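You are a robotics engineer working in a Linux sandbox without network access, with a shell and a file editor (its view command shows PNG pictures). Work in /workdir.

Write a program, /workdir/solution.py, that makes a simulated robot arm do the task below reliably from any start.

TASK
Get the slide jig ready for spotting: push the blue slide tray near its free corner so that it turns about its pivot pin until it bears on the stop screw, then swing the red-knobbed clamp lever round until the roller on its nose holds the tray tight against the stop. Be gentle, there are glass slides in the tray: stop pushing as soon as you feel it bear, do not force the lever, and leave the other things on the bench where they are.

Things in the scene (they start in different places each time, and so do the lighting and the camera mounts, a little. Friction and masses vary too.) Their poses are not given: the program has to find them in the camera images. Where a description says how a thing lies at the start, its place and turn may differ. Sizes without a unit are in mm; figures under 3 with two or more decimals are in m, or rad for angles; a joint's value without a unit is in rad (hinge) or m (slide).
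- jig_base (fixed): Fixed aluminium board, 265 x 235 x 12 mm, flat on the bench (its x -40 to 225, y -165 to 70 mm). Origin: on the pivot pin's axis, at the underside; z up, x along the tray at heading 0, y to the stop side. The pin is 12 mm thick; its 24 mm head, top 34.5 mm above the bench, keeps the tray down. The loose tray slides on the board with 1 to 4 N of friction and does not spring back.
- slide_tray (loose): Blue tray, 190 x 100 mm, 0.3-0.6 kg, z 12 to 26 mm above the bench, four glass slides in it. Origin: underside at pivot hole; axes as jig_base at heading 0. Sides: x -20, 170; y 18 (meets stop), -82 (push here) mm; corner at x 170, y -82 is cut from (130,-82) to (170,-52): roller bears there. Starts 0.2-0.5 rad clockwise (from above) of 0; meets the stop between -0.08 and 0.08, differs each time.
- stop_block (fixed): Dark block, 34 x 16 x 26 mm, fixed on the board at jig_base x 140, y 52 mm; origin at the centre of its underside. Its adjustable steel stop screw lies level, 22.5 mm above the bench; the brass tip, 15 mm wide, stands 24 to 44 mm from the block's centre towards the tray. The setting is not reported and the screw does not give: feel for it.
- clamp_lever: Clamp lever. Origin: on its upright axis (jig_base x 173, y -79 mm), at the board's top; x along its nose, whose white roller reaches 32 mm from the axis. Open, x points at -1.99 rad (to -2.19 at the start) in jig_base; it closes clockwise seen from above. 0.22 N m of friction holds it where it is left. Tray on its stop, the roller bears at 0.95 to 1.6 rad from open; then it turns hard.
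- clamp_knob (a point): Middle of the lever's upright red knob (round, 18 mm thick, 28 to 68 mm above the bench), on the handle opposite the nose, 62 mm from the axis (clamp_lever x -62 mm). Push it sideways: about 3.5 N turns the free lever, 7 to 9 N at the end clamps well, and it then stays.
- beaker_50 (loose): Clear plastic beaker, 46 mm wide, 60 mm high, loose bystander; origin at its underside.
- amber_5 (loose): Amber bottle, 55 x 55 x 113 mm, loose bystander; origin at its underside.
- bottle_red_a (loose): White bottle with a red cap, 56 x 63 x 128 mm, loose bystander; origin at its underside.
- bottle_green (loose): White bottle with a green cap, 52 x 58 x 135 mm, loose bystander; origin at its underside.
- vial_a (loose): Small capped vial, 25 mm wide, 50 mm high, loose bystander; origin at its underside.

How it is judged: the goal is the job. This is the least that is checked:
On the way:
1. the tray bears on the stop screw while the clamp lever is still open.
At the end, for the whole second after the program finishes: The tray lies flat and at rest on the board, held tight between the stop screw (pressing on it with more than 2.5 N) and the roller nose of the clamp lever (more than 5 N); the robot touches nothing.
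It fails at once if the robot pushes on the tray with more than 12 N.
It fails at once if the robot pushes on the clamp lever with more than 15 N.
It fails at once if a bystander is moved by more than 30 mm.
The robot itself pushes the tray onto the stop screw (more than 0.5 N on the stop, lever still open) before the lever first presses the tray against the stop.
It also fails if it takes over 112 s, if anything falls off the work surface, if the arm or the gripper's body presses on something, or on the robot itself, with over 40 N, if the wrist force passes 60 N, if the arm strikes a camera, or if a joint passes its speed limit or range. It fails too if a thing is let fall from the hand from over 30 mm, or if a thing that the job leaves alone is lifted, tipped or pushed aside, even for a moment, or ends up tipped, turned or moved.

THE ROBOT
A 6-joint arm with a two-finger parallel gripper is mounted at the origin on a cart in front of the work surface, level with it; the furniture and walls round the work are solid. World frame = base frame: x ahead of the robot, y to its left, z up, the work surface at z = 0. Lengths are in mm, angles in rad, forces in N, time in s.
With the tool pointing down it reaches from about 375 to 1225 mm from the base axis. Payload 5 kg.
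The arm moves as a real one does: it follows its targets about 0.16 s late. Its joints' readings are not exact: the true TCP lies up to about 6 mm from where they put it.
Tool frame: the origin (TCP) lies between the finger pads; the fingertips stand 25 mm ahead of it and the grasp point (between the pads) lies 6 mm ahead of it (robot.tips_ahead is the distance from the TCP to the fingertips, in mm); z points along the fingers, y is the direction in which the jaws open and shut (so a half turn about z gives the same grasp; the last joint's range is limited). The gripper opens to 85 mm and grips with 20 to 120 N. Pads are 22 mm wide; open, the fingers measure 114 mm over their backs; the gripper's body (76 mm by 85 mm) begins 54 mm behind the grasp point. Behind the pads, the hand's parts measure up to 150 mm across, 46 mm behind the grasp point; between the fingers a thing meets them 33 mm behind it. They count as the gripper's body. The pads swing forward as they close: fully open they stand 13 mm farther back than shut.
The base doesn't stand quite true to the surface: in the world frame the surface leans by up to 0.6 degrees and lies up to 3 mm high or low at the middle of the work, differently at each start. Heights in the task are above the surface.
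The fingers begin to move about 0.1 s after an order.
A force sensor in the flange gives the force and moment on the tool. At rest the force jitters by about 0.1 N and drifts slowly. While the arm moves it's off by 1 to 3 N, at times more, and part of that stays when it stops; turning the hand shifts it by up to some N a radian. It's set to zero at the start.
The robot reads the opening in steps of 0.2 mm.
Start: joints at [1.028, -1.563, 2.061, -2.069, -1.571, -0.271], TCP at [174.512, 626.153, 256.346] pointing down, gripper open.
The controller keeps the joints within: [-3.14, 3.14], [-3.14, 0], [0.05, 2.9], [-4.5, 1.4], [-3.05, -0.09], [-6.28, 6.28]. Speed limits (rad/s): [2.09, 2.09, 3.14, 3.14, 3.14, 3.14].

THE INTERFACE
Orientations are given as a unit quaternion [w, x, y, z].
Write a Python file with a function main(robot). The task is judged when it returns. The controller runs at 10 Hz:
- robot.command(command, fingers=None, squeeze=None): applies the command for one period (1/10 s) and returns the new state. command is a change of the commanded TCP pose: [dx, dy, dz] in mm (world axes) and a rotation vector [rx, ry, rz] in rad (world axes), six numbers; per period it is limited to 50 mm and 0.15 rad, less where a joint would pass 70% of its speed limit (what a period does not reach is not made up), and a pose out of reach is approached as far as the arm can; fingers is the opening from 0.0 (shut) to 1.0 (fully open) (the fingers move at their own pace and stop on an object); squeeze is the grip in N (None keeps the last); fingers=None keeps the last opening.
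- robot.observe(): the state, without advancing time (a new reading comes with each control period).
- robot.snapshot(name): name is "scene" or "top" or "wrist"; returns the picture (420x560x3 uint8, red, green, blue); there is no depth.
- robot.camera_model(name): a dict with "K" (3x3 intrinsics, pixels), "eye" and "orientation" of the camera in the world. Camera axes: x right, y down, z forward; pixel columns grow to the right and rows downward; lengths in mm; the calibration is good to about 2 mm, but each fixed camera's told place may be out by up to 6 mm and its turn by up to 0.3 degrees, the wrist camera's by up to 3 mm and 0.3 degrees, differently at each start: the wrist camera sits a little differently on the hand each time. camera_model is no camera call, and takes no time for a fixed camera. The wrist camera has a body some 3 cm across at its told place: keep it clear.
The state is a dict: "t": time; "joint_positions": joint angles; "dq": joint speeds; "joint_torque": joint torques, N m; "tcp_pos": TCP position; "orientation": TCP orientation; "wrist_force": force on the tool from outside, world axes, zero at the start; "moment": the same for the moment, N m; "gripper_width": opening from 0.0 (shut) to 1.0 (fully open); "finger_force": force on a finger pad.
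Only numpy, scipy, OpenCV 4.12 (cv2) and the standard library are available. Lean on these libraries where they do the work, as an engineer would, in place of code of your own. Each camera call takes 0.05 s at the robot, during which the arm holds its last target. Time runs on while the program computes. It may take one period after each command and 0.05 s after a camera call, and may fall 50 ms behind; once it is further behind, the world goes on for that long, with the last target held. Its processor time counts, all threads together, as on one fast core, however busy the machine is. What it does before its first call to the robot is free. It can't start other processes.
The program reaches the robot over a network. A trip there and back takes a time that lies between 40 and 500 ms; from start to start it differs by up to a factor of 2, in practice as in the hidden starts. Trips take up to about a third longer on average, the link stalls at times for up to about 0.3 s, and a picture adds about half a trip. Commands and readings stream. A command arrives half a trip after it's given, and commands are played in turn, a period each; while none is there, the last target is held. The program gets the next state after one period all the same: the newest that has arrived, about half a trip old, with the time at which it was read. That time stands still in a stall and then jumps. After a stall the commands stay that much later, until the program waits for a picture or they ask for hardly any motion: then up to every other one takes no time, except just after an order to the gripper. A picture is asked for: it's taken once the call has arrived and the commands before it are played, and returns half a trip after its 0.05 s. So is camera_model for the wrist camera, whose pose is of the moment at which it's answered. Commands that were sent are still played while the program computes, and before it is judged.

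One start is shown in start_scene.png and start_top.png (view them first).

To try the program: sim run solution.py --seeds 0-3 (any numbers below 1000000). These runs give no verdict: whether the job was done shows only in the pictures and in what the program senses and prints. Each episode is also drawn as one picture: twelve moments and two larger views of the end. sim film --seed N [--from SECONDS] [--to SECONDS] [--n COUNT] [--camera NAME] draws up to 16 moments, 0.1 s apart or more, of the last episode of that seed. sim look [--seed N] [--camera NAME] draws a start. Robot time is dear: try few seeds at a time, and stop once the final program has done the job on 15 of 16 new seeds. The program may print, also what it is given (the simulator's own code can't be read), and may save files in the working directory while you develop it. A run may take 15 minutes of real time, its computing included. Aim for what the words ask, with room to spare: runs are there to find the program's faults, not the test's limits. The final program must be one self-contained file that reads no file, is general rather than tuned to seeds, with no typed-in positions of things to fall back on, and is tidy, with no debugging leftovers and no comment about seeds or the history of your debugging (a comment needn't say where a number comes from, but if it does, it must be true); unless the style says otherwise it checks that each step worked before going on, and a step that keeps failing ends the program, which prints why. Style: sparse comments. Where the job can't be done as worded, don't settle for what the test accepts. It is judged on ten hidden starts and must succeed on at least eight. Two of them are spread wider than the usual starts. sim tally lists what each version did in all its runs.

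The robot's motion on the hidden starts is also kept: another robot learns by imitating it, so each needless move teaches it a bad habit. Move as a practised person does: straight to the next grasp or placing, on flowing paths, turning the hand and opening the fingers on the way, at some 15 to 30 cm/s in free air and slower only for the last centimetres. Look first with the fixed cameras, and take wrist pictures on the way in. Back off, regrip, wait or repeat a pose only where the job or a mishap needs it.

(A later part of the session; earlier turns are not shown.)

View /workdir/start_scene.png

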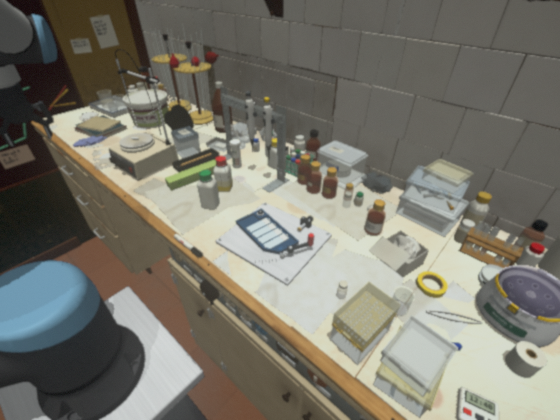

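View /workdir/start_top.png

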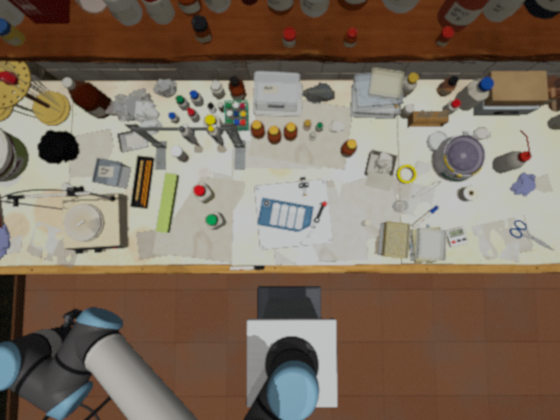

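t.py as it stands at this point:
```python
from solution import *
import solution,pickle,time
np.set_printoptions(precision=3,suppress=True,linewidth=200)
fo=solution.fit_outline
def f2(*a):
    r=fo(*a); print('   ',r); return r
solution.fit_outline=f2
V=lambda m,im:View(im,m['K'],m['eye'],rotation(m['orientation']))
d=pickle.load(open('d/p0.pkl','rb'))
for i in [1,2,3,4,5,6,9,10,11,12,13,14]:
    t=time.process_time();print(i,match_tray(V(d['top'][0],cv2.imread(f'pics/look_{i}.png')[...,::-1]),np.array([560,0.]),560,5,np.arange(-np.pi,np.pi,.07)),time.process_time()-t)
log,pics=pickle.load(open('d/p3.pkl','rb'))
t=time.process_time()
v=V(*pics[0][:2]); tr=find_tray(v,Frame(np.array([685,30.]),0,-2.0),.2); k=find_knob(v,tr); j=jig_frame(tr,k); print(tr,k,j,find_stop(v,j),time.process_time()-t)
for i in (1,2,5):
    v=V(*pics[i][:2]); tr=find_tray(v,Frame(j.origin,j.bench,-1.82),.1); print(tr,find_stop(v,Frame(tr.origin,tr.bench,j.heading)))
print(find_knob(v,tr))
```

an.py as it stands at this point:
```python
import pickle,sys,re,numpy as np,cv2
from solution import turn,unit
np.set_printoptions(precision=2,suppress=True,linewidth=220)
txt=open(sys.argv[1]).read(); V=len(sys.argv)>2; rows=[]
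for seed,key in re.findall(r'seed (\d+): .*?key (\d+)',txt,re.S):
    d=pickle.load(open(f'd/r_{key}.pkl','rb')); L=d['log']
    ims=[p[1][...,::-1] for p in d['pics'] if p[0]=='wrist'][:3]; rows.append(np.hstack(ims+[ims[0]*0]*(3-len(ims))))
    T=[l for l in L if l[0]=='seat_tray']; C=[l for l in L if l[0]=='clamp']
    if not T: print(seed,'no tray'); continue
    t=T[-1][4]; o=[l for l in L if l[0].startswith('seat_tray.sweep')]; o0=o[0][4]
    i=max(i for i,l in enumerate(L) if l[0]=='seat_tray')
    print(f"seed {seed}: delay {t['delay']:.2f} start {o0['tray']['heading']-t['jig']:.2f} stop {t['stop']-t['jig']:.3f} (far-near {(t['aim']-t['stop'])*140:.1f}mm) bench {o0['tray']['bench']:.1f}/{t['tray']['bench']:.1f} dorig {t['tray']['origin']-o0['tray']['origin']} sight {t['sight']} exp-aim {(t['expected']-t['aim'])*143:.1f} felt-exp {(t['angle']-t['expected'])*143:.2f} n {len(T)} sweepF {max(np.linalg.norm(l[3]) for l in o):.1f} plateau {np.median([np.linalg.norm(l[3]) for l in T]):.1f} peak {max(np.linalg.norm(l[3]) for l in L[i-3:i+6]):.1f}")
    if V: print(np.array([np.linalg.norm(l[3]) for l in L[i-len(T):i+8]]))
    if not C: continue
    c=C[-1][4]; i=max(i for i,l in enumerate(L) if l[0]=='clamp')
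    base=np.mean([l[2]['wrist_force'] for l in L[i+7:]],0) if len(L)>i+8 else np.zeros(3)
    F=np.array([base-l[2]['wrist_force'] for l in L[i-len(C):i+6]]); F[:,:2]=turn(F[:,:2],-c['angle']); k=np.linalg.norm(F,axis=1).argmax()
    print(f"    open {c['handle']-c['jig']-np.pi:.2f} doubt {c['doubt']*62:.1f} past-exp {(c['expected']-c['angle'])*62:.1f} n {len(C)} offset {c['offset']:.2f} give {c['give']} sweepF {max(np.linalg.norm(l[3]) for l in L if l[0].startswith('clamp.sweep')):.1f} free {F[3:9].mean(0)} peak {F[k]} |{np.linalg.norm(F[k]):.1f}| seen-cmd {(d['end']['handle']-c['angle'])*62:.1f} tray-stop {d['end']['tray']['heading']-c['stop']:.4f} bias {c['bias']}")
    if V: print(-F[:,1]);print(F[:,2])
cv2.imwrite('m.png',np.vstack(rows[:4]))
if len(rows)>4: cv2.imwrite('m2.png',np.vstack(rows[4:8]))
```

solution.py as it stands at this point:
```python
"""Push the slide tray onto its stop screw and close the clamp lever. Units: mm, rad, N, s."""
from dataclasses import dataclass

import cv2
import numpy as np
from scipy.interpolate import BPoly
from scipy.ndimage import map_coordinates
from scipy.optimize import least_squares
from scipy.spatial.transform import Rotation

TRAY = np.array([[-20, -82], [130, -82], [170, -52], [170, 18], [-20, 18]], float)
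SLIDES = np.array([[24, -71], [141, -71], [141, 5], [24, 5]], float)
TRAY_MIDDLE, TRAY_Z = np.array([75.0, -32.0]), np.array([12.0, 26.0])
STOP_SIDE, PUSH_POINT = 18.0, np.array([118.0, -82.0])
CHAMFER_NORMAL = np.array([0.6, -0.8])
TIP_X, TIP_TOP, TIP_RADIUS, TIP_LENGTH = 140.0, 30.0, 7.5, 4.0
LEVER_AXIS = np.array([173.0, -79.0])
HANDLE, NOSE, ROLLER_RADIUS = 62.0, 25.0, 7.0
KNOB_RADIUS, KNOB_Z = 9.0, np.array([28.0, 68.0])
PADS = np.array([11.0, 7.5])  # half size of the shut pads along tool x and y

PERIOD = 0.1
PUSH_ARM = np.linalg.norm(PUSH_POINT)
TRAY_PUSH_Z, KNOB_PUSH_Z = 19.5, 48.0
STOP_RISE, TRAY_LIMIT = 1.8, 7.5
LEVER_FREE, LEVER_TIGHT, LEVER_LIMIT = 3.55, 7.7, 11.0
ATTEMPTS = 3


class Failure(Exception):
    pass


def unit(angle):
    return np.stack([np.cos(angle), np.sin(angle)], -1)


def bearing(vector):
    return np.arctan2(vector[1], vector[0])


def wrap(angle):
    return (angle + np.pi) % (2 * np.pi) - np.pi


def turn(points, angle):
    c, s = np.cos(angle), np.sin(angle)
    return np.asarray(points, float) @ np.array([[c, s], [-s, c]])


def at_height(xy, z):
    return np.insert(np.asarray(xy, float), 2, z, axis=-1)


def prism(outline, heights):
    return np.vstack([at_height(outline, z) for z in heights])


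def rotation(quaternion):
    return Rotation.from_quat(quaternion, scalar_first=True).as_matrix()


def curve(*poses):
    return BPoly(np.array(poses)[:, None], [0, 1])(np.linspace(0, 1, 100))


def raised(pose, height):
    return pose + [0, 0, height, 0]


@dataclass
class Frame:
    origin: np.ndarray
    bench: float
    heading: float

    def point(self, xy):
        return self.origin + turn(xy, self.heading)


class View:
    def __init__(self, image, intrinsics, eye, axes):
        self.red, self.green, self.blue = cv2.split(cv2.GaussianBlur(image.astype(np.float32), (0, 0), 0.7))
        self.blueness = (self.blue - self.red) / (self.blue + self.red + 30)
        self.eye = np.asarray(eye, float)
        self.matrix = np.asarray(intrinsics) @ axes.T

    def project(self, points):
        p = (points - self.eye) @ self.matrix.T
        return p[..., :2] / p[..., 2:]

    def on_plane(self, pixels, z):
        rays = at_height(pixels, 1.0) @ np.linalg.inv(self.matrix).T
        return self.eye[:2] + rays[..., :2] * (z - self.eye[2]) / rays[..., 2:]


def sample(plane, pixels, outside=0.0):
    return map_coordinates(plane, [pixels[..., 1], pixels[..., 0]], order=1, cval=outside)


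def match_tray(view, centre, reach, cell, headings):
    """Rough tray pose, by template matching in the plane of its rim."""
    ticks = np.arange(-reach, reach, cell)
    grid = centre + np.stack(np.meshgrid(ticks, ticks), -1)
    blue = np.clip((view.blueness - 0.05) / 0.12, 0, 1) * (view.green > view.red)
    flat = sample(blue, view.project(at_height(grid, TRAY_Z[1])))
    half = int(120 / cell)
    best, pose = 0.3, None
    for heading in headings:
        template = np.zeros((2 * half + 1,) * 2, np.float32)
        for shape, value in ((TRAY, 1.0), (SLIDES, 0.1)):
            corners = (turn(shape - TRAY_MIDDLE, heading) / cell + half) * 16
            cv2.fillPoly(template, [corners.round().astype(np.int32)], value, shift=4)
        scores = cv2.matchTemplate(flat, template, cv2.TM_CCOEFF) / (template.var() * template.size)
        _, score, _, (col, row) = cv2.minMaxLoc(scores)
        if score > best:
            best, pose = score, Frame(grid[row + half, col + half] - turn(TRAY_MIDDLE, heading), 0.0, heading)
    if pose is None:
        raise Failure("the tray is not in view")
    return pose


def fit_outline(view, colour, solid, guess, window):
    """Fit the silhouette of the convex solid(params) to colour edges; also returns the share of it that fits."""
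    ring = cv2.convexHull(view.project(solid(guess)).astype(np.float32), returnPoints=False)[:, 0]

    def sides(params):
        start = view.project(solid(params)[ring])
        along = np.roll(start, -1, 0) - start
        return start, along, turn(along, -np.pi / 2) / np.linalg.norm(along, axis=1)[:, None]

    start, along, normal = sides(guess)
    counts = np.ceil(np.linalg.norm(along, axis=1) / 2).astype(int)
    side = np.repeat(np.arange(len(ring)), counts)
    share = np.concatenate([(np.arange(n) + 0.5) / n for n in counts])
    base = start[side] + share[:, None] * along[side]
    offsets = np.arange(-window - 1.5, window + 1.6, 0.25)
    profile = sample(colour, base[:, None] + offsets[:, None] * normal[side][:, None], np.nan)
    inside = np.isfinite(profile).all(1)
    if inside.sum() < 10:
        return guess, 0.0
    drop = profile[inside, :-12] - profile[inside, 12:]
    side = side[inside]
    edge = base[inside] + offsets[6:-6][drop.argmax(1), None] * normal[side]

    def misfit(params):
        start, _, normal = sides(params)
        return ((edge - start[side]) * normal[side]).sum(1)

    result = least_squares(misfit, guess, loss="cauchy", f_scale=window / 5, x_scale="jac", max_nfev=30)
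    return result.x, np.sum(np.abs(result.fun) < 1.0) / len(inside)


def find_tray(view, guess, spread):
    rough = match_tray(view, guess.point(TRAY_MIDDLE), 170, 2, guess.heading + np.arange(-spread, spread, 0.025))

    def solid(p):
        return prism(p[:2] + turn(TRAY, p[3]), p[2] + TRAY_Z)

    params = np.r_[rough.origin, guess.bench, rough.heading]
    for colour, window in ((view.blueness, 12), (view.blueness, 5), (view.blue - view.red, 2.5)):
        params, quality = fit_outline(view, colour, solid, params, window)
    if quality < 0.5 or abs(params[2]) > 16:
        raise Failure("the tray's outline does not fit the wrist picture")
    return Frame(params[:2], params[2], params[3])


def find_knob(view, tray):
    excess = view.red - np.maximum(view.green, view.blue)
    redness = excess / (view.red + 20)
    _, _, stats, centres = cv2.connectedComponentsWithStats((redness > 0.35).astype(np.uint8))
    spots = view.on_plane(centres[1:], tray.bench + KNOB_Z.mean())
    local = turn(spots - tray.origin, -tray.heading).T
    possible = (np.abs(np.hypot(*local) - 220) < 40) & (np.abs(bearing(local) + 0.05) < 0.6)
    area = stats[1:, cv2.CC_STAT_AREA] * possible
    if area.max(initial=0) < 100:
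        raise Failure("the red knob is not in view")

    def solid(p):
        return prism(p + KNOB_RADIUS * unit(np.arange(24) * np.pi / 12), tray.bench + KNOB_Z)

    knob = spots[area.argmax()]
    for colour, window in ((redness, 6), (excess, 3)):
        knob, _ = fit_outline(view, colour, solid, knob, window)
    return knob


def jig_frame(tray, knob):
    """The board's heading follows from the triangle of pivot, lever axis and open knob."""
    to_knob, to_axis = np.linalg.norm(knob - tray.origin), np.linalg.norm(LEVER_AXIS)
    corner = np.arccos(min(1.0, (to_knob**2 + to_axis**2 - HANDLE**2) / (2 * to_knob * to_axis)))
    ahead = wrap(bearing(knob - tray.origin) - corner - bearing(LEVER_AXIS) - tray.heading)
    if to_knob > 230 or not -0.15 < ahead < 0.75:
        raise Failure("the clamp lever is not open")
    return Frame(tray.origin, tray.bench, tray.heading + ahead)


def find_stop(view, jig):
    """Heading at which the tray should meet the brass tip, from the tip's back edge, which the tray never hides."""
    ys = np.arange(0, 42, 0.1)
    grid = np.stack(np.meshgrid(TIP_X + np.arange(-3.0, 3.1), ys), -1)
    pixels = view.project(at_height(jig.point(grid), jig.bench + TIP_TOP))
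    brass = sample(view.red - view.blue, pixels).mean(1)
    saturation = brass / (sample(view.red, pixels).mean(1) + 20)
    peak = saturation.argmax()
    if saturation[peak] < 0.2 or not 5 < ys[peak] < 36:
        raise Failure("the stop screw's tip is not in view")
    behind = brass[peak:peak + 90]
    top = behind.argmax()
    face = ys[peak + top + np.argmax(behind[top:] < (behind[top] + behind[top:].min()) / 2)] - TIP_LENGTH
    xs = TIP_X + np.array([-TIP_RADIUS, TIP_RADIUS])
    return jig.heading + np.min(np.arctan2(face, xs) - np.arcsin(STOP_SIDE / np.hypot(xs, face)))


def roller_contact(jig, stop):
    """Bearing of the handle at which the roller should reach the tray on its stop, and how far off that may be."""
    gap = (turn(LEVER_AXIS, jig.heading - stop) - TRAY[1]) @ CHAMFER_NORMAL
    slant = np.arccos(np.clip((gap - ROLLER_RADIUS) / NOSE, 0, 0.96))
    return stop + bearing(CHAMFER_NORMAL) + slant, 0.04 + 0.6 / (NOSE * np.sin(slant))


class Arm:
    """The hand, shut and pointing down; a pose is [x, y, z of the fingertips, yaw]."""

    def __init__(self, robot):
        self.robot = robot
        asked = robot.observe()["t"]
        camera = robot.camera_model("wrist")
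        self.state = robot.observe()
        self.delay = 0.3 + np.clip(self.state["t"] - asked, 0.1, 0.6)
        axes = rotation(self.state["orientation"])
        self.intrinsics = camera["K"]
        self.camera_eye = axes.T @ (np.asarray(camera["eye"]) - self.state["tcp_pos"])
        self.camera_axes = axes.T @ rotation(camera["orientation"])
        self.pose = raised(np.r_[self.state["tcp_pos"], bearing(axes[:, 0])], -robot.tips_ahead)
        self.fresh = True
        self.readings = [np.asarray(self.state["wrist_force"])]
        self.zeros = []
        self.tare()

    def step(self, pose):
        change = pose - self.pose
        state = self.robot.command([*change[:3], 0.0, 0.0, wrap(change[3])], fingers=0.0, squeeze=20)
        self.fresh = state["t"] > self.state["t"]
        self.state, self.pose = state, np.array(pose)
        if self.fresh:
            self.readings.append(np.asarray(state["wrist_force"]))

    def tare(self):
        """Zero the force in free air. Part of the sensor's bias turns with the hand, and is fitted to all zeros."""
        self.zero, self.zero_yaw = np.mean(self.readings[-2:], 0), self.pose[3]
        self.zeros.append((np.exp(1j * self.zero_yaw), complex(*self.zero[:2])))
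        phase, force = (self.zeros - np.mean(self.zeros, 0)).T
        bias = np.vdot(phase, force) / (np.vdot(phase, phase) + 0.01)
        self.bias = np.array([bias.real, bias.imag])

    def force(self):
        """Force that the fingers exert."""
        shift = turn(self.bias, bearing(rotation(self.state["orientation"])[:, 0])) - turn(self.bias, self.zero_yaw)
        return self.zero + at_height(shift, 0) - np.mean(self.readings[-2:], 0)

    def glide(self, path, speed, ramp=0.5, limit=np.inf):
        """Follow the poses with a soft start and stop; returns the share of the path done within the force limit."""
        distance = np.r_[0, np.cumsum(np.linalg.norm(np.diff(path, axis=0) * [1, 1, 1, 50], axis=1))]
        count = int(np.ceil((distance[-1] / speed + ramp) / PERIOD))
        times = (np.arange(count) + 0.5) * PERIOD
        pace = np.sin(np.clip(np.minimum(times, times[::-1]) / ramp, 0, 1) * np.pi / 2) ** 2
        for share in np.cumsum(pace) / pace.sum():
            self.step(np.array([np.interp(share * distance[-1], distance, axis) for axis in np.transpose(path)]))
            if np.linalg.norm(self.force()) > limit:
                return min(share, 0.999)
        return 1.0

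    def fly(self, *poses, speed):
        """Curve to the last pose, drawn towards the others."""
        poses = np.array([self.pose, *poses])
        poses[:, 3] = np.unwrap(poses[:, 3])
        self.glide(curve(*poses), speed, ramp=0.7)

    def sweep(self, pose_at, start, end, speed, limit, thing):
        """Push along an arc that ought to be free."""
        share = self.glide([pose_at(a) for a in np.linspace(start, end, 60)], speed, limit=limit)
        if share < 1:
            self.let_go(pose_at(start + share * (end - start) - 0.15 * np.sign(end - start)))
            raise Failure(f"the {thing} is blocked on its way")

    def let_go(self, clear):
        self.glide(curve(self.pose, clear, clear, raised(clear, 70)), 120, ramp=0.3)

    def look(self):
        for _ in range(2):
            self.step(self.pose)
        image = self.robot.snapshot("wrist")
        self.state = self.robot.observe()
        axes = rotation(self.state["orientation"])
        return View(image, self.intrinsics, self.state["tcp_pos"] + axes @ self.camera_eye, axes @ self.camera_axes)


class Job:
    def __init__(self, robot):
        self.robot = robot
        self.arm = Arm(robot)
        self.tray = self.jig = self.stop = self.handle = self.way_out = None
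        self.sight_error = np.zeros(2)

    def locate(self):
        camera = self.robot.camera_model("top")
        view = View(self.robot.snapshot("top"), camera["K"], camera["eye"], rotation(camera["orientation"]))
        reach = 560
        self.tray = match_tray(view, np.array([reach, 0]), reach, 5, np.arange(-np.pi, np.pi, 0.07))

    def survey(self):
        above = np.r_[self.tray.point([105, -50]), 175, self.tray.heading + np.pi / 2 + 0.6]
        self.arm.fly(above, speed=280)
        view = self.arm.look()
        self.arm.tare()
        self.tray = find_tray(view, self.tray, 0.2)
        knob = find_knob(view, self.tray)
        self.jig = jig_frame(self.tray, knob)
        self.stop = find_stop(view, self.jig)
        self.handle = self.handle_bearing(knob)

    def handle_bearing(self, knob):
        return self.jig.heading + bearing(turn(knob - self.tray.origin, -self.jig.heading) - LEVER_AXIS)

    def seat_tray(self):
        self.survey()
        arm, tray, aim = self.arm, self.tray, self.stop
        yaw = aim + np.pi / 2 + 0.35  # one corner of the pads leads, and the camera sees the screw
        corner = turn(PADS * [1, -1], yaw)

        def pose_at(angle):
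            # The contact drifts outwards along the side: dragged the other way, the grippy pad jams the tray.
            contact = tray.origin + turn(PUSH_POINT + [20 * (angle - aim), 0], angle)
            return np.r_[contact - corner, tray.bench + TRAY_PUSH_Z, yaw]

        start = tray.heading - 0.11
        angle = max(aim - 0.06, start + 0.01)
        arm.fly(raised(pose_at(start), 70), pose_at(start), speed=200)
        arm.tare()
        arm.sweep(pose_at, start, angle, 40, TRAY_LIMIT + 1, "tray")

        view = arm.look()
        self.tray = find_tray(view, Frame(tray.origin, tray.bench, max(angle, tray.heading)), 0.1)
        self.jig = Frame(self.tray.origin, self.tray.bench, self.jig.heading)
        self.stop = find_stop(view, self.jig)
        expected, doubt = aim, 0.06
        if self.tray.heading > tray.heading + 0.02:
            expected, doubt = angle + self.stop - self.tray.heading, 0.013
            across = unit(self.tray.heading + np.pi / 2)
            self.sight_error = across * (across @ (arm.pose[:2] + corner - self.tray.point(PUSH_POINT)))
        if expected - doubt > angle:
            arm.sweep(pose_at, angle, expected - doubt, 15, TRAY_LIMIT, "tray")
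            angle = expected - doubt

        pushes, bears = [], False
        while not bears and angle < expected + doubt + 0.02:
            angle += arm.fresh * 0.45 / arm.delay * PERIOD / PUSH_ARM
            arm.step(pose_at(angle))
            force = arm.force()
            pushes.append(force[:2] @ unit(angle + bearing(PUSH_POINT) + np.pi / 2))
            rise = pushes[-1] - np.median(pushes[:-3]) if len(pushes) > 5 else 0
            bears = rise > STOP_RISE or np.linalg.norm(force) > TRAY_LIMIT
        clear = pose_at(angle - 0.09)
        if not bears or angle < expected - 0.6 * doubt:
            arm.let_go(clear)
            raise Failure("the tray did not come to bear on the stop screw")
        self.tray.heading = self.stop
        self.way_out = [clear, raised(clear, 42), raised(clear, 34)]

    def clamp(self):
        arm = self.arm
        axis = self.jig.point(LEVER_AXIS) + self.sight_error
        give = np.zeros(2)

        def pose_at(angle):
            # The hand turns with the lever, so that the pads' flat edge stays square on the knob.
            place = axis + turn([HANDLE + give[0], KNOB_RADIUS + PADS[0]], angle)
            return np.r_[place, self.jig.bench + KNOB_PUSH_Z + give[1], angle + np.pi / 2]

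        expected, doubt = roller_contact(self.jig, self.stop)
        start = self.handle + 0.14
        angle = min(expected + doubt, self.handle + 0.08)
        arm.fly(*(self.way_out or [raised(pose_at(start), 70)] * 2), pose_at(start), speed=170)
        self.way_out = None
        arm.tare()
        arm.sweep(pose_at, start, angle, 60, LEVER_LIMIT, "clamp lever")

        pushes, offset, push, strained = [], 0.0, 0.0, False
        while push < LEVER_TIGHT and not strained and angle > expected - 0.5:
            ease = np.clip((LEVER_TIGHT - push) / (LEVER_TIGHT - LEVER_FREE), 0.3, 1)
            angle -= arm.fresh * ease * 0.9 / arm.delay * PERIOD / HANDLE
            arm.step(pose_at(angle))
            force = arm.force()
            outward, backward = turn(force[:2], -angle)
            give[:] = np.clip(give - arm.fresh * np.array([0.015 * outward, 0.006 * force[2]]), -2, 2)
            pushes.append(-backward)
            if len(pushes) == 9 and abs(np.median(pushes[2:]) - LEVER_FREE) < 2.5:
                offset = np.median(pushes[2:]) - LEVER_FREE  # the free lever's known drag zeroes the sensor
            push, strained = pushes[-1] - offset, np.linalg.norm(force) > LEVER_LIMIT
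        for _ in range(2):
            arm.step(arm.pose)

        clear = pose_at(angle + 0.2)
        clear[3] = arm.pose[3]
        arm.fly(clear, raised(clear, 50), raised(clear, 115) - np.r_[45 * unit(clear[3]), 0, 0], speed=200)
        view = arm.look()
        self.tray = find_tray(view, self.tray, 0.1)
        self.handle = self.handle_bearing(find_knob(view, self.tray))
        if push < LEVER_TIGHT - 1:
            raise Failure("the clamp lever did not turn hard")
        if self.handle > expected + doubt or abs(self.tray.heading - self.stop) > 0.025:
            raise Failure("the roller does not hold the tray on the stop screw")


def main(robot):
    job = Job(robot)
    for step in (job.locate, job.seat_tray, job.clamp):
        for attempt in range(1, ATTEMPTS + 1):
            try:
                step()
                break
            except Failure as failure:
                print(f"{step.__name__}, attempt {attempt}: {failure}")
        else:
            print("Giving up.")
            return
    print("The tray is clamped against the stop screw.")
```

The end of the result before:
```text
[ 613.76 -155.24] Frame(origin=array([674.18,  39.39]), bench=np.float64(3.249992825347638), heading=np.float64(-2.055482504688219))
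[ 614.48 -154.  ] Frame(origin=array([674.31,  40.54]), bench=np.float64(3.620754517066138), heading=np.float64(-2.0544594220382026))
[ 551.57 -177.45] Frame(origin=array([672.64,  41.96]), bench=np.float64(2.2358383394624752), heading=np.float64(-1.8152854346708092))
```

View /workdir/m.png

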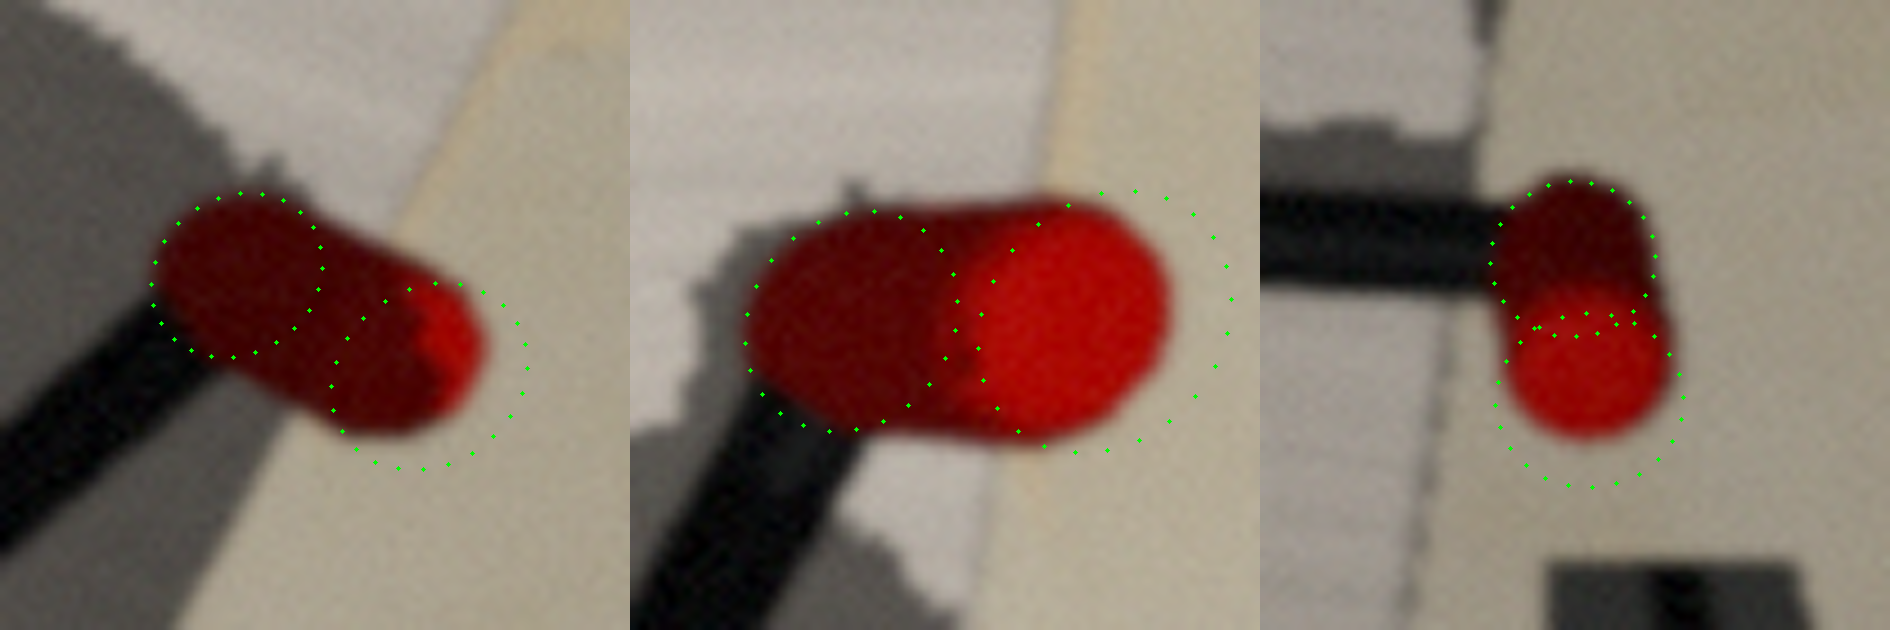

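```bash
cd /workdir; python3 - <<'E'
s=open('solution.py').read()
s=s.replace("KNOB_RADIUS, KNOB_Z = 9.0, np.array([28.0, 68.0])","KNOB_RADIUS, KNOB_Z = 9.0, 45.0\nKNOB_RINGS = ((9.0, 28.0), (9.0, 59.0), (7.8, 63.5), (4.5, 66.8))  # radius and height; the top is domed")
s=s.replace("KNOB_Z.mean()","KNOB_Z").replace("TRAY_PUSH_Z, KNOB_PUSH_Z = 19.5, 48.0","TRAY_PUSH_Z = 19.5").replace("KNOB_PUSH_Z","KNOB_Z")
s=s.replace('''    def solid(p):
        return prism(p + KNOB_RADIUS * unit(np.arange(24) * np.pi / 12), tray.bench + KNOB_Z)

    knob = spots[area.argmax()]
    for colour, window in ((redness, 6), (excess, 3)):
        knob, _ = fit_outline(view, colour, solid, knob, window)
''','''    shape = np.vstack([at_height(radius * unit(np.arange(24) * np.pi / 12), z) for radius, z in KNOB_RINGS])
    knob = spots[area.argmax()]
    for colour, window in ((redness, 8), (redness, 3)):
        knob, quality = fit_outline(view, colour, lambda p: shape + at_height(p, tray.bench), knob, window)
''').replace('''    for colour, window in ((redness, 8), (redness, 3)):
        knob, quality = fit_outline(view, colour,''','''    for window in (8, 3):
        knob, _ = fit_outline(view, redness,''')
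s=s.replace('''def prism(outline, heights):
    return np.vstack([at_height(outline, z) for z in heights])


''','').replace("return prism(p[:2] + turn(TRAY, p[3]), p[2] + TRAY_Z)","return np.vstack([at_height(p[:2] + turn(TRAY, p[3]), p[2] + z) for z in TRAY_Z])")
open('solution.py','w').write(s)
E
python3 t.py | tail -22
cat > go.sh <<'E'
cat solution.py wrap.py > dev.py; sim run dev.py --seeds $1 | tee d/o_$1.txt; python3 an.py d/o_$1.txt $2
E
sh go.sh 1-3 v
```

View /workdir/m.png

```text
14 Frame(origin=array([683.353, 119.463]), bench=0.0, heading=np.float64(-2.1615926535897954)) 0.05618426300000001
    (array([673.926,  39.452,   0.644,  -2.056]), np.float64(1.0))
    (array([673.923,  39.453,   0.667,  -2.056]), np.float64(1.0))
    (array([674.174,  39.391,   3.25 ,  -2.056]), np.float64(1.0))
    (array([ 614.04 , -154.839]), np.float64(0.8055555555555556))
    (array([ 613.687, -154.974]), np.float64(0.7323943661971831))
Frame(origin=array([674.174,  39.391]), bench=np.float64(3.249908590877341), heading=np.float64(-2.055504685458326)) [ 613.687 -154.974] Frame(origin=array([674.174,  39.391]), bench=np.float64(3.249908590877341), heading=np.float64(-1.7530466955038349)) -1.8113248577240113 0.05305810200000005
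    (array([674.072,  39.607,   3.923,  -1.859]), np.float64(0.6699576868829337))
    (array([674.069,  39.61 ,   3.928,  -1.86 ]), np.float64(0.6624825662482566))
    (array([673.956,  39.661,   4.424,  -1.859]), np.float64(0.6875871687587168))
Frame(origin=array([673.956,  39.661]), bench=np.float64(4.424120058928424), heading=np.float64(-1.8585416504321608)) -1.8113248577240113
    (array([674.008,  39.558,   3.994,  -1.811]), np.float64(0.6605633802816901))
    (array([674.007,  39.542,   3.989,  -1.811]), np.float64(0.6620111731843575))
    (array([673.893,  39.558,   4.471,  -1.81 ]), np.float64(0.6871508379888268))
Frame(origin=array([673.893,  39.558]), bench=np.float64(4.4706112147848645), heading=np.float64(-1.8102998666565948)) -1.8113248577240113
    (array([672.479,  42.447,   0.749,  -1.815]), np.float64(0.9745222929936306))
    (array([672.494,  42.399,   0.701,  -1.815]), np.float64(0.9615384615384616))
    (array([672.64 ,  41.966,   2.247,  -1.815]), np.float64(0.9903846153846154))
Frame(origin=array([672.64 ,  41.966]), bench=np.float64(2.247090869507299), heading=np.float64(-1.8152358413474012)) -1.8120830188792034
    (array([ 552.658, -177.146]), np.float64(0.4838709677419355))
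    (array([ 553.405, -177.394]), np.float64(0.5806451612903226))
[ 553.405 -177.394]
seed 1: ran (27.4 s, 0.1 s of it while the program computed)
  peaks (forces smoothed over 0.04 s; joint_speed as a share of its limit): {'wrist_N': 8.49, 'joint_speed': 0.3}
  printed:
    The tray is clamped against the stop screw.
    key 1859193
seed 2: ran (27.52 s, 0.1 s of it while the program computed)
  peaks (forces smoothed over 0.04 s; joint_speed as a share of its limit): {'wrist_N': 9.75, 'joint_speed': 0.35}
  printed:
    The tray is clamped against the stop screw.
    key 1840946
seed 3: ran (26.67 s, 0.1 s of it while the program computed)
  peaks (forces smoothed over 0.04 s; joint_speed as a share of its limit): {'wrist_N': 9.51, 'joint_speed': 0.33}
  printed:
    The tray is clamped against the stop screw.
    key 1842283
seed 1 drawn, picture: /workdir/pics/film_7_1.png
seed 2 drawn, picture: /workdir/pics/film_7_2.png
seed 3 drawn, picture: /workdir/pics/film_7_3.png
3 run
seed 1: delay 0.40 start -0.40 stop 0.014 (far-near 0.1mm) bench 0.6/1.1 dorig [-0.79 -0.23] sight [2.74 0.37] exp-aim 2.3 felt-exp 0.38 n 20 sweepF 1.7 plateau 1.2 peak 4.7
[1.49 1.25 1.28 1.18 1.1  1.19 1.08 0.89 1.13 1.16 1.05 1.05 1.13 1.12 1.29 1.25 1.06 1.32 1.69 2.12 2.59 3.18 3.98 4.63 4.74 2.82 0.62 0.5 ]
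    open -2.21 doubt 4.6 past-exp 12.0 n 86 offset 0.41 give [1.46 0.16] sweepF 6.8 free [-2.83 -5.26 -0.52] peak [ 0.02 -7.98  2.33] |8.3| seen-cmd 1.0 tray-stop -0.0043 bias [-2.37 -3.55]
[ 6.37  5.5   5.73  5.7   5.44  5.43  5.24  4.85  4.91  4.95  4.45  4.71  4.37  4.13  4.41  3.99  4.21  4.02  4.55  4.31  4.54  4.53  3.85  4.06  4.41  3.96  4.36  4.33  4.43  4.11  3.87  4.08  4.42  3.77  4.31  4.23
  4.28  3.69  4.36  4.49  4.2   4.09  3.19  4.    3.93  3.45  3.32  3.41  3.39  4.22  3.93  3.75  3.78  3.72  3.58  4.03  3.9   4.16  4.23  3.89  3.64  4.08  4.01  4.05  3.75  3.47  4.05  3.83  4.33  4.45  5.03  5.24
  5.49  5.8   6.18  6.49  6.48  6.54  6.59  7.11  7.13  6.94  7.34  7.73  7.76  7.85  7.98  7.76  7.78  6.72  0.97 -0.43]
[-0.67  0.25  0.19  0.45 -0.21 -0.46 -0.68 -1.16 -1.07 -1.55 -1.66 -1.66 -2.14 -1.75 -1.7  -2.09 -1.61 -1.56 -1.61 -0.7  -1.1  -1.06 -0.83 -0.96 -1.09 -0.63 -0.73 -0.9  -1.16 -0.95 -0.73 -0.48 -0.33 -0.38 -0.57 -0.57
 -0.35 -0.5  -0.16 -0.3  -0.2  -0.32 -0.39 -0.02 -0.18 -0.43 -0.29 -0.64 -0.18 -0.39  0.25 -0.36 -0.79 -0.63  0.07 -0.13  0.04  0.53  0.27 -0.04  0.06 -0.17 -0.6  -0.04 -0.27  0.19  0.21  0.08  0.01  0.33  0.63  0.6
  0.85  1.11  1.44  1.46  1.76  1.81  1.69  1.67  1.73  1.98  2.2   2.02  2.01  2.1   2.33  1.97  1.95  1.85  0.04  0.71]
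seed 2: delay 0.40 start -0.49 stop 0.003 (far-near -0.2mm) bench -0.7/0.4 dorig [-0.87  0.24] sight [ 2.52 -0.58] exp-aim 2.2 felt-exp 0.49 n 21 sweepF 1.3 plateau 0.8 peak 4.5
[0.95 0.81 0.84 0.72 0.76 0.84 0.82 0.69 0.76 0.68 0.43 0.51 0.64 0.79 0.82 0.72 0.53 0.71 1.06 1.38 2.05 2.62 3.03 3.63 4.37 4.46 1.99 0.46 0.61]
    open -2.19 doubt 4.5 past-exp 10.9 n 84 offset 0.46 give [ 0.82 -0.52] sweepF 6.4 free [-2.2  -5.57  1.57] peak [-1.09 -9.89  1.08] |10.0| seen-cmd 1.8 tray-stop -0.0045 bias [-0.28 -1.3 ]
[5.32 5.06 6.04 5.29 5.92 5.8  5.85 5.81 4.76 5.32 4.94 5.3  5.3  4.7  4.51 4.57 4.58 4.88 4.95 4.9  4.6  4.76 4.69 5.01 4.93 5.13 4.49 4.45 4.34 4.85 4.85 4.54 4.54 4.54 4.57 4.84 4.74 4.98 4.27 4.98 4.93 4.45 4.62
 4.75 4.39 4.54 4.44 4.48 4.63 4.91 4.59 4.95 4.92 4.68 4.2  4.61 5.03 5.   4.74 4.84 5.45 5.7  5.97 5.97 6.26 6.26 6.85 7.08 7.46 7.58 7.84 7.88 8.05 8.05 8.36 8.38 8.3  8.42 8.83 8.65 8.94 8.98 9.32 9.55 9.58 9.86
 9.89 9.54 6.37 1.27]
[ 1.2   1.52  1.11  1.69  1.61  1.68  1.75  1.34  1.38  0.96  0.7   0.08  0.48  0.31  0.23 -0.04  0.07 -0.07 -0.4  -0.13 -0.4  -0.39 -0.47 -0.53 -0.86 -0.59 -0.47 -0.11 -0.23 -0.18 -0.4  -0.34 -0.14 -0.14 -0.09 -0.51
  0.1  -0.15 -0.26 -0.48 -0.39 -0.15 -0.25 -0.38 -0.2  -0.66 -0.49 -0.33 -0.38 -0.35 -0.46 -0.58 -0.69 -0.63 -0.6  -0.61 -0.29 -0.38 -0.45 -1.22 -0.41 -0.6  -0.27 -0.17  0.14  0.55  0.73  1.32  1.36  1.69  1.2   1.47
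  1.33  1.44  1.5   1.27  1.45  1.21  1.23  1.07  1.05  0.83  1.1   1.09  0.97  1.33  1.08  1.03 -0.26  0.91]
seed 3: delay 0.40 start -0.46 stop 0.004 (far-near 0.0mm) bench -2.9/-1.4 dorig [-0.24 -0.18] sight [ 0.41 -0.  ] exp-aim 0.2 felt-exp 0.38 n 20 sweepF 1.6 plateau 1.2 peak 4.4
[1.36 1.33 1.21 1.18 1.15 1.03 1.16 1.28 1.09 1.33 1.46 1.12 1.12 1.12 0.95 1.02 1.2  1.33 1.62 2.2  2.64 3.1  3.84 4.43 4.35 2.22 0.72 0.85]
    open -2.18 doubt 4.5 past-exp 10.8 n 80 offset 1.29 give [ 1.   -0.44] sweepF 6.5 free [-1.52 -5.23  1.95] peak [-0.06 -9.71  3.3 ] |10.3| seen-cmd 1.8 tray-stop -0.0040 bias [ 1.24 -0.11]
[ 5.25  5.45  4.81  6.02  5.67  4.75  5.44  4.9   4.62  4.59  3.96  3.95  3.48  3.76  3.86  3.63  3.75  4.07  4.21  4.3   3.6   3.91  4.22  4.6   4.26  4.03  4.53  3.74  4.76  4.78  4.47  4.75  4.48  3.78  4.07  4.34
  4.22  4.17  4.32  4.08  4.25  4.18  4.08  4.57  4.34  4.04  3.68  4.06  3.85  3.44  3.67  4.07  4.38  3.97  4.23  4.54  4.43  4.13  4.73  4.26  4.45  4.61  4.11  4.95  5.33  5.78  6.14  6.26  6.6   7.    6.98  7.68
  7.84  7.92  8.52  8.39  8.81  8.67  9.18  9.7   9.6   9.71  9.47  7.52  1.52 -0.05]
[3.08 2.07 2.73 2.4  2.22 2.03 1.73 2.02 1.28 0.53 0.6  0.52 0.94 0.25 1.19 0.7  0.36 0.46 0.45 0.63 0.98 1.   0.93 0.96 0.78 1.19 1.05 1.14 0.96 1.12 1.1  1.19 1.31 1.56 1.22 0.96 1.22 1.21 1.4  0.78 1.12 1.21 1.13
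 0.81 0.95 0.5  0.24 1.33 1.07 1.3  1.51 1.67 1.49 1.42 1.54 1.59 1.4  1.16 1.31 1.04 0.89 1.26 1.15 1.25 1.76 2.28 2.83 2.91 3.19 3.17 3.37 3.38 3.16 3.3  3.39 3.28 3.33 3.1  3.22 3.27 3.04 3.3  3.12 2.32 1.3  0.5 ]
```

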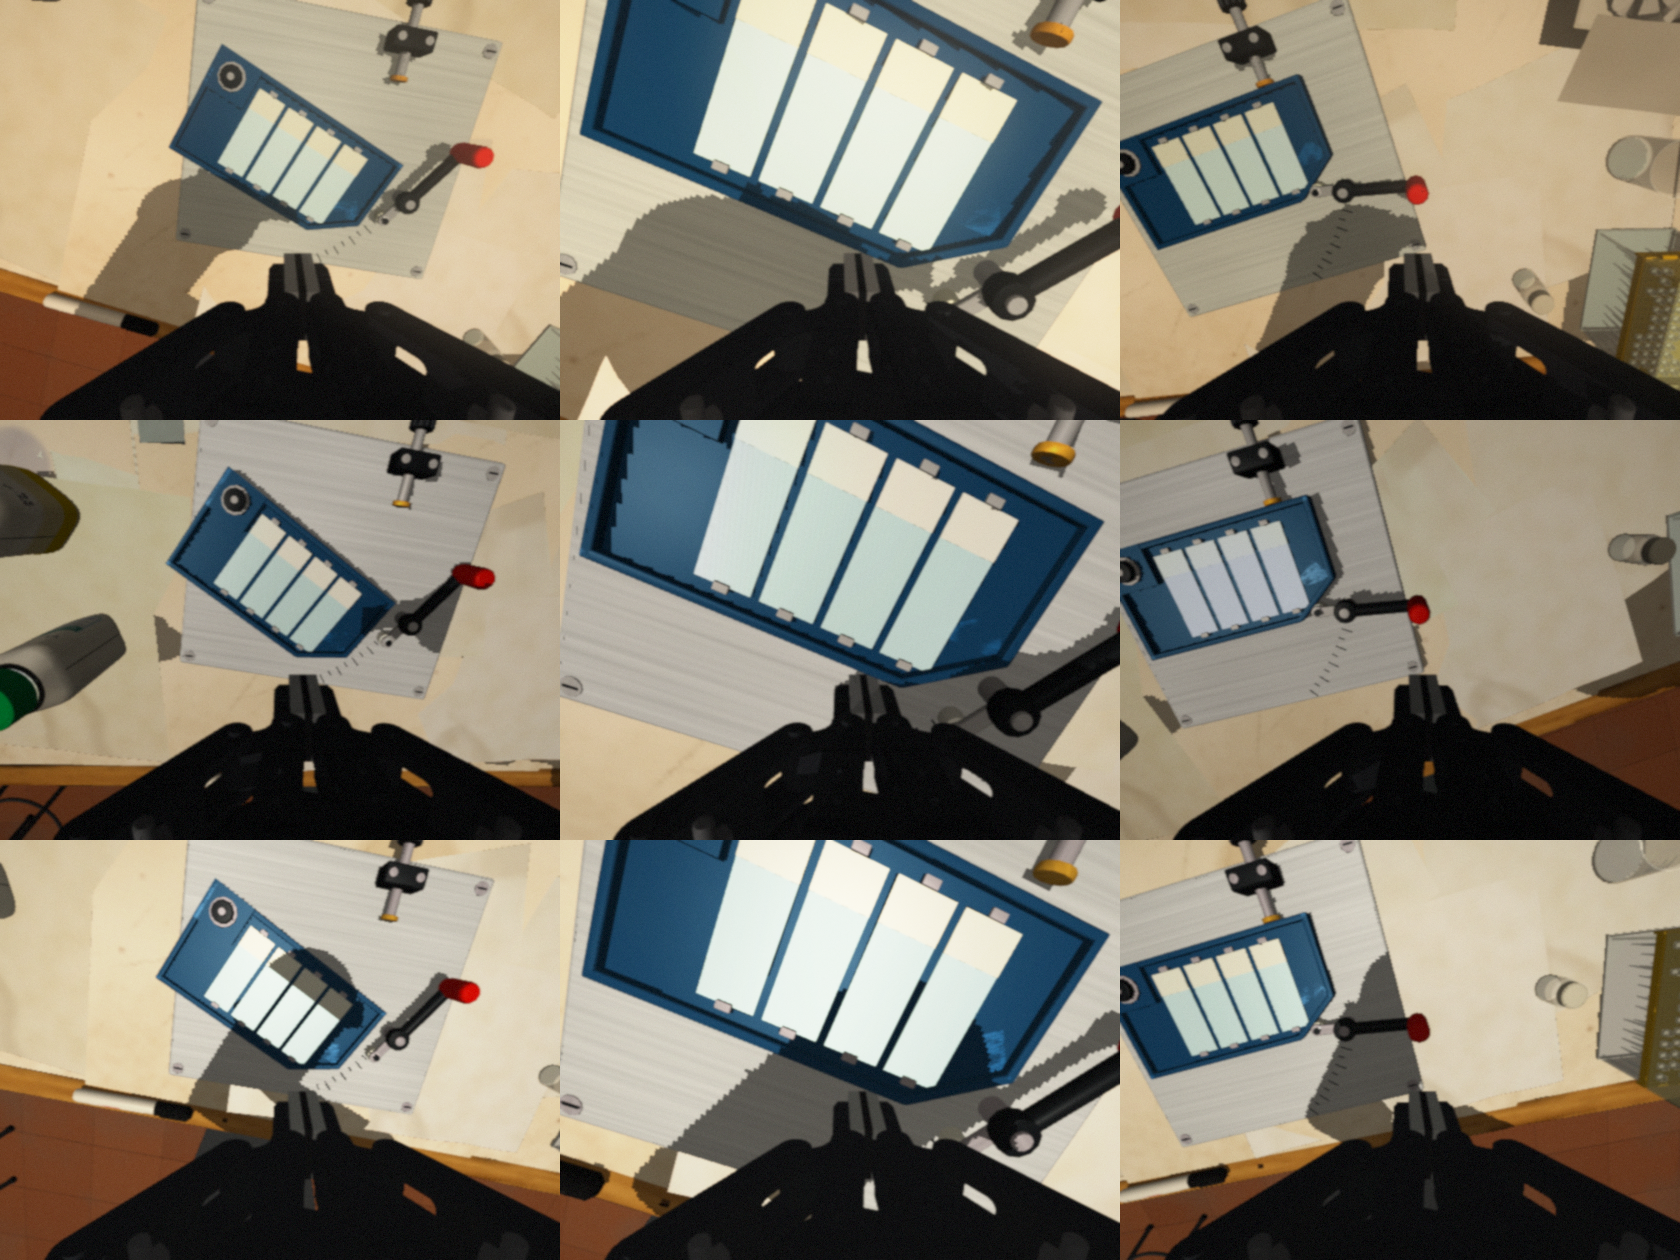

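```bash
cd /workdir; cat > off.py <<'E'
from solution import *
import pickle,glob,re
np.set_printoptions(precision=2,suppress=True,linewidth=200)
def runs():
    seen={}
    for f in sorted(glob.glob('d/o_*.txt')):
        for seed,key in re.findall(r'seed (\d+): .*?key (\d+)',open(f).read(),re.S): seen[int(seed)]=key
    for seed,key in sorted(seen.items()):
        d=pickle.load(open(f'd/r_{key}.pkl','rb')); c=d['cams']['wrist']; A=rotation(d['s0']['orientation'])
        e=A.T@(c['eye']-d['s0']['tcp_pos']); B=A.T@rotation(c['orientation']); vs=[]
        for n,im,s in d['pics']:
            if n=='wrist':
                A=rotation(s['orientation']); v=View(im,c['K'],s['tcp_pos']+A@e,A@B)
            else:
                t=d['cams']['top']; v=View(im,t['K'],t['eye'],rotation(t['orientation']))
            v.im=im; v.s=s; vs.append(v)
        yield seed,d,vs
E
cat > t3.py <<'E'
from off import *
rows=[]
for seed,d,vs in runs():
    g=match_tray(vs[0],np.array([560,0]),560,5,np.arange(-np.pi,np.pi,.07))
    tr=find_tray(vs[1],g,.2); k=find_knob(vs[1],tr); j=jig_frame(tr,k); st=find_stop(vs[1],j)
    t2=find_tray(vs[2],Frame(tr.origin,tr.bench,st-.06),.1); t3=find_tray(vs[3],Frame(tr.origin,tr.bench,st),.1)
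    def patch(v,f,c,z,r):
        X,Y=np.meshgrid(np.arange(-16,16,.12),np.arange(16,-16,-.12))
        im=cv2.remap(v.im,v.project(at_height(Frame(f.origin,0,j.heading).point(np.stack([X,Y],-1)+c),f.bench+z)).astype('f4'),None,cv2.INTER_CUBIC)[...,::-1].copy()
        cv2.circle(im,(133,133),int(r/.12),(0,255,0),1); cv2.drawMarker(im,(133,133),(0,255,0)); return im
    kk=turn(k-tr.origin,-j.heading); k3=turn(find_knob(vs[3],t3)-t3.origin,-j.heading); print(np.linalg.norm(k3-LEVER_AXIS))
    rows.append(np.hstack([patch(vs[1],tr,[0,0],34.5,12),patch(vs[1],tr,LEVER_AXIS,36,5),patch(vs[1],tr,kk,59,9),patch(vs[1],tr,[225,-165],12,3),patch(vs[1],tr,[225,70],12,3),patch(vs[2],t2,LEVER_AXIS,36,5),patch(vs[3],t3,LEVER_AXIS,36,5)]))
cv2.imwrite('m.png',np.vstack(rows))
E
python3 t3.py
```

View /workdir/m.png

```text
64.20310029292267
64.63111454742916
64.73785500004453
```

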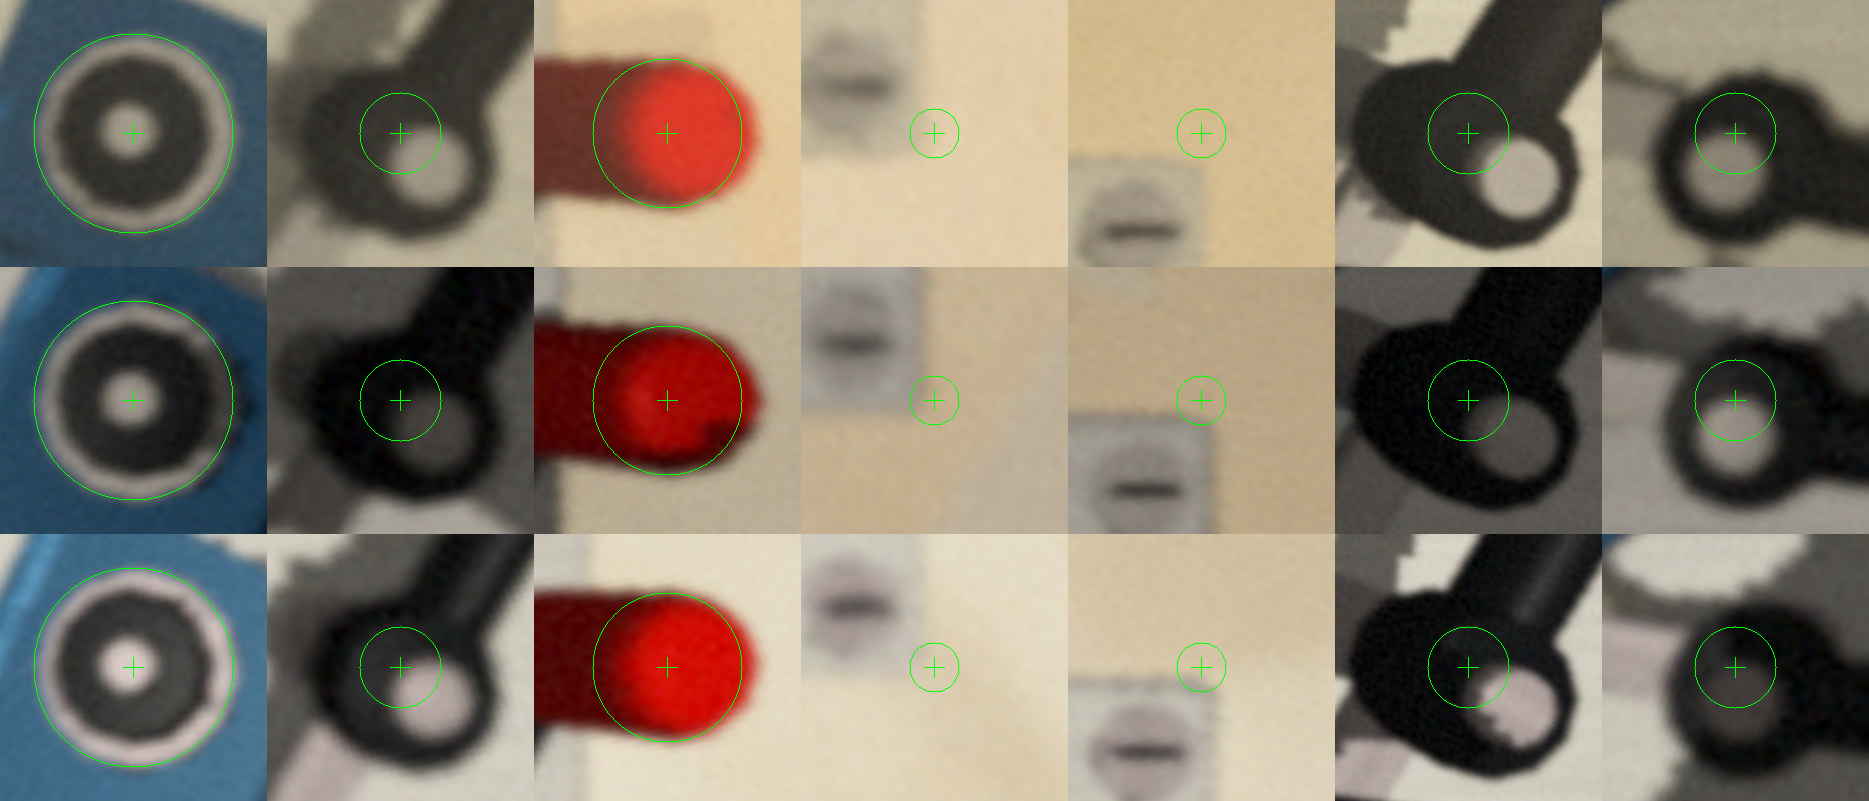

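```bash
cd /workdir; python3 - <<'E'
s=open('solution.py').read()
s=s.replace("edge = base[inside] + offsets[6:-6][drop.argmax(1), None] * normal[side]","edge = base[inside] + (offsets[6:-6][drop.argmax(1), None] + EDGE_INSET) * normal[side]")
s=s.replace("PERIOD = 0.1\n","PERIOD = 0.1\nEDGE_INSET = 0.35  # pixels by which a dark thing's edge is seen inside its true outline\n")
open('solution.py','w').write(s)
s=open('t3.py').read()
s=s.replace(",36,5)",",43,5)").replace("print(np.linalg.norm(k3-LEVER_AXIS))","print(np.linalg.norm(k3-LEVER_AXIS),tr.bench,t2.bench,t3.bench,turn(t2.origin-tr.origin,-j.heading),turn(t3.origin-tr.origin,-j.heading),[turn(v.eye[:2]-tr.origin,-j.heading) for v in vs[1:]])")
open('t3.py','w').write(s)
E
python3 t3.py
```

View /workdir/m.png

```text
63.56221666059772 1.9212541185567176 1.3567845289645666 -0.1421583723255585 [ 0.1  -1.06] [-2.99 -0.52] [array([ 43.41, -17.95]), array([ 72.43, -33.24]), array([237.84, -31.3 ])]
63.63187664857446 0.6255055316533504 0.6417905386884009 -1.516514188784793 [-0.12 -1.1 ] [-2.98 -1.77] [array([ 40.44, -16.09]), array([ 71.96, -34.13]), array([234.24, -28.1 ])]
63.97412980493848 -1.5474192839952623 -1.1497673001770938 -2.8561314766012598 [ 0.15 -0.47] [-2.87 -1.59] [array([ 51.67, -20.18]), array([ 72., -34.]), array([234.58, -29.71])]
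```

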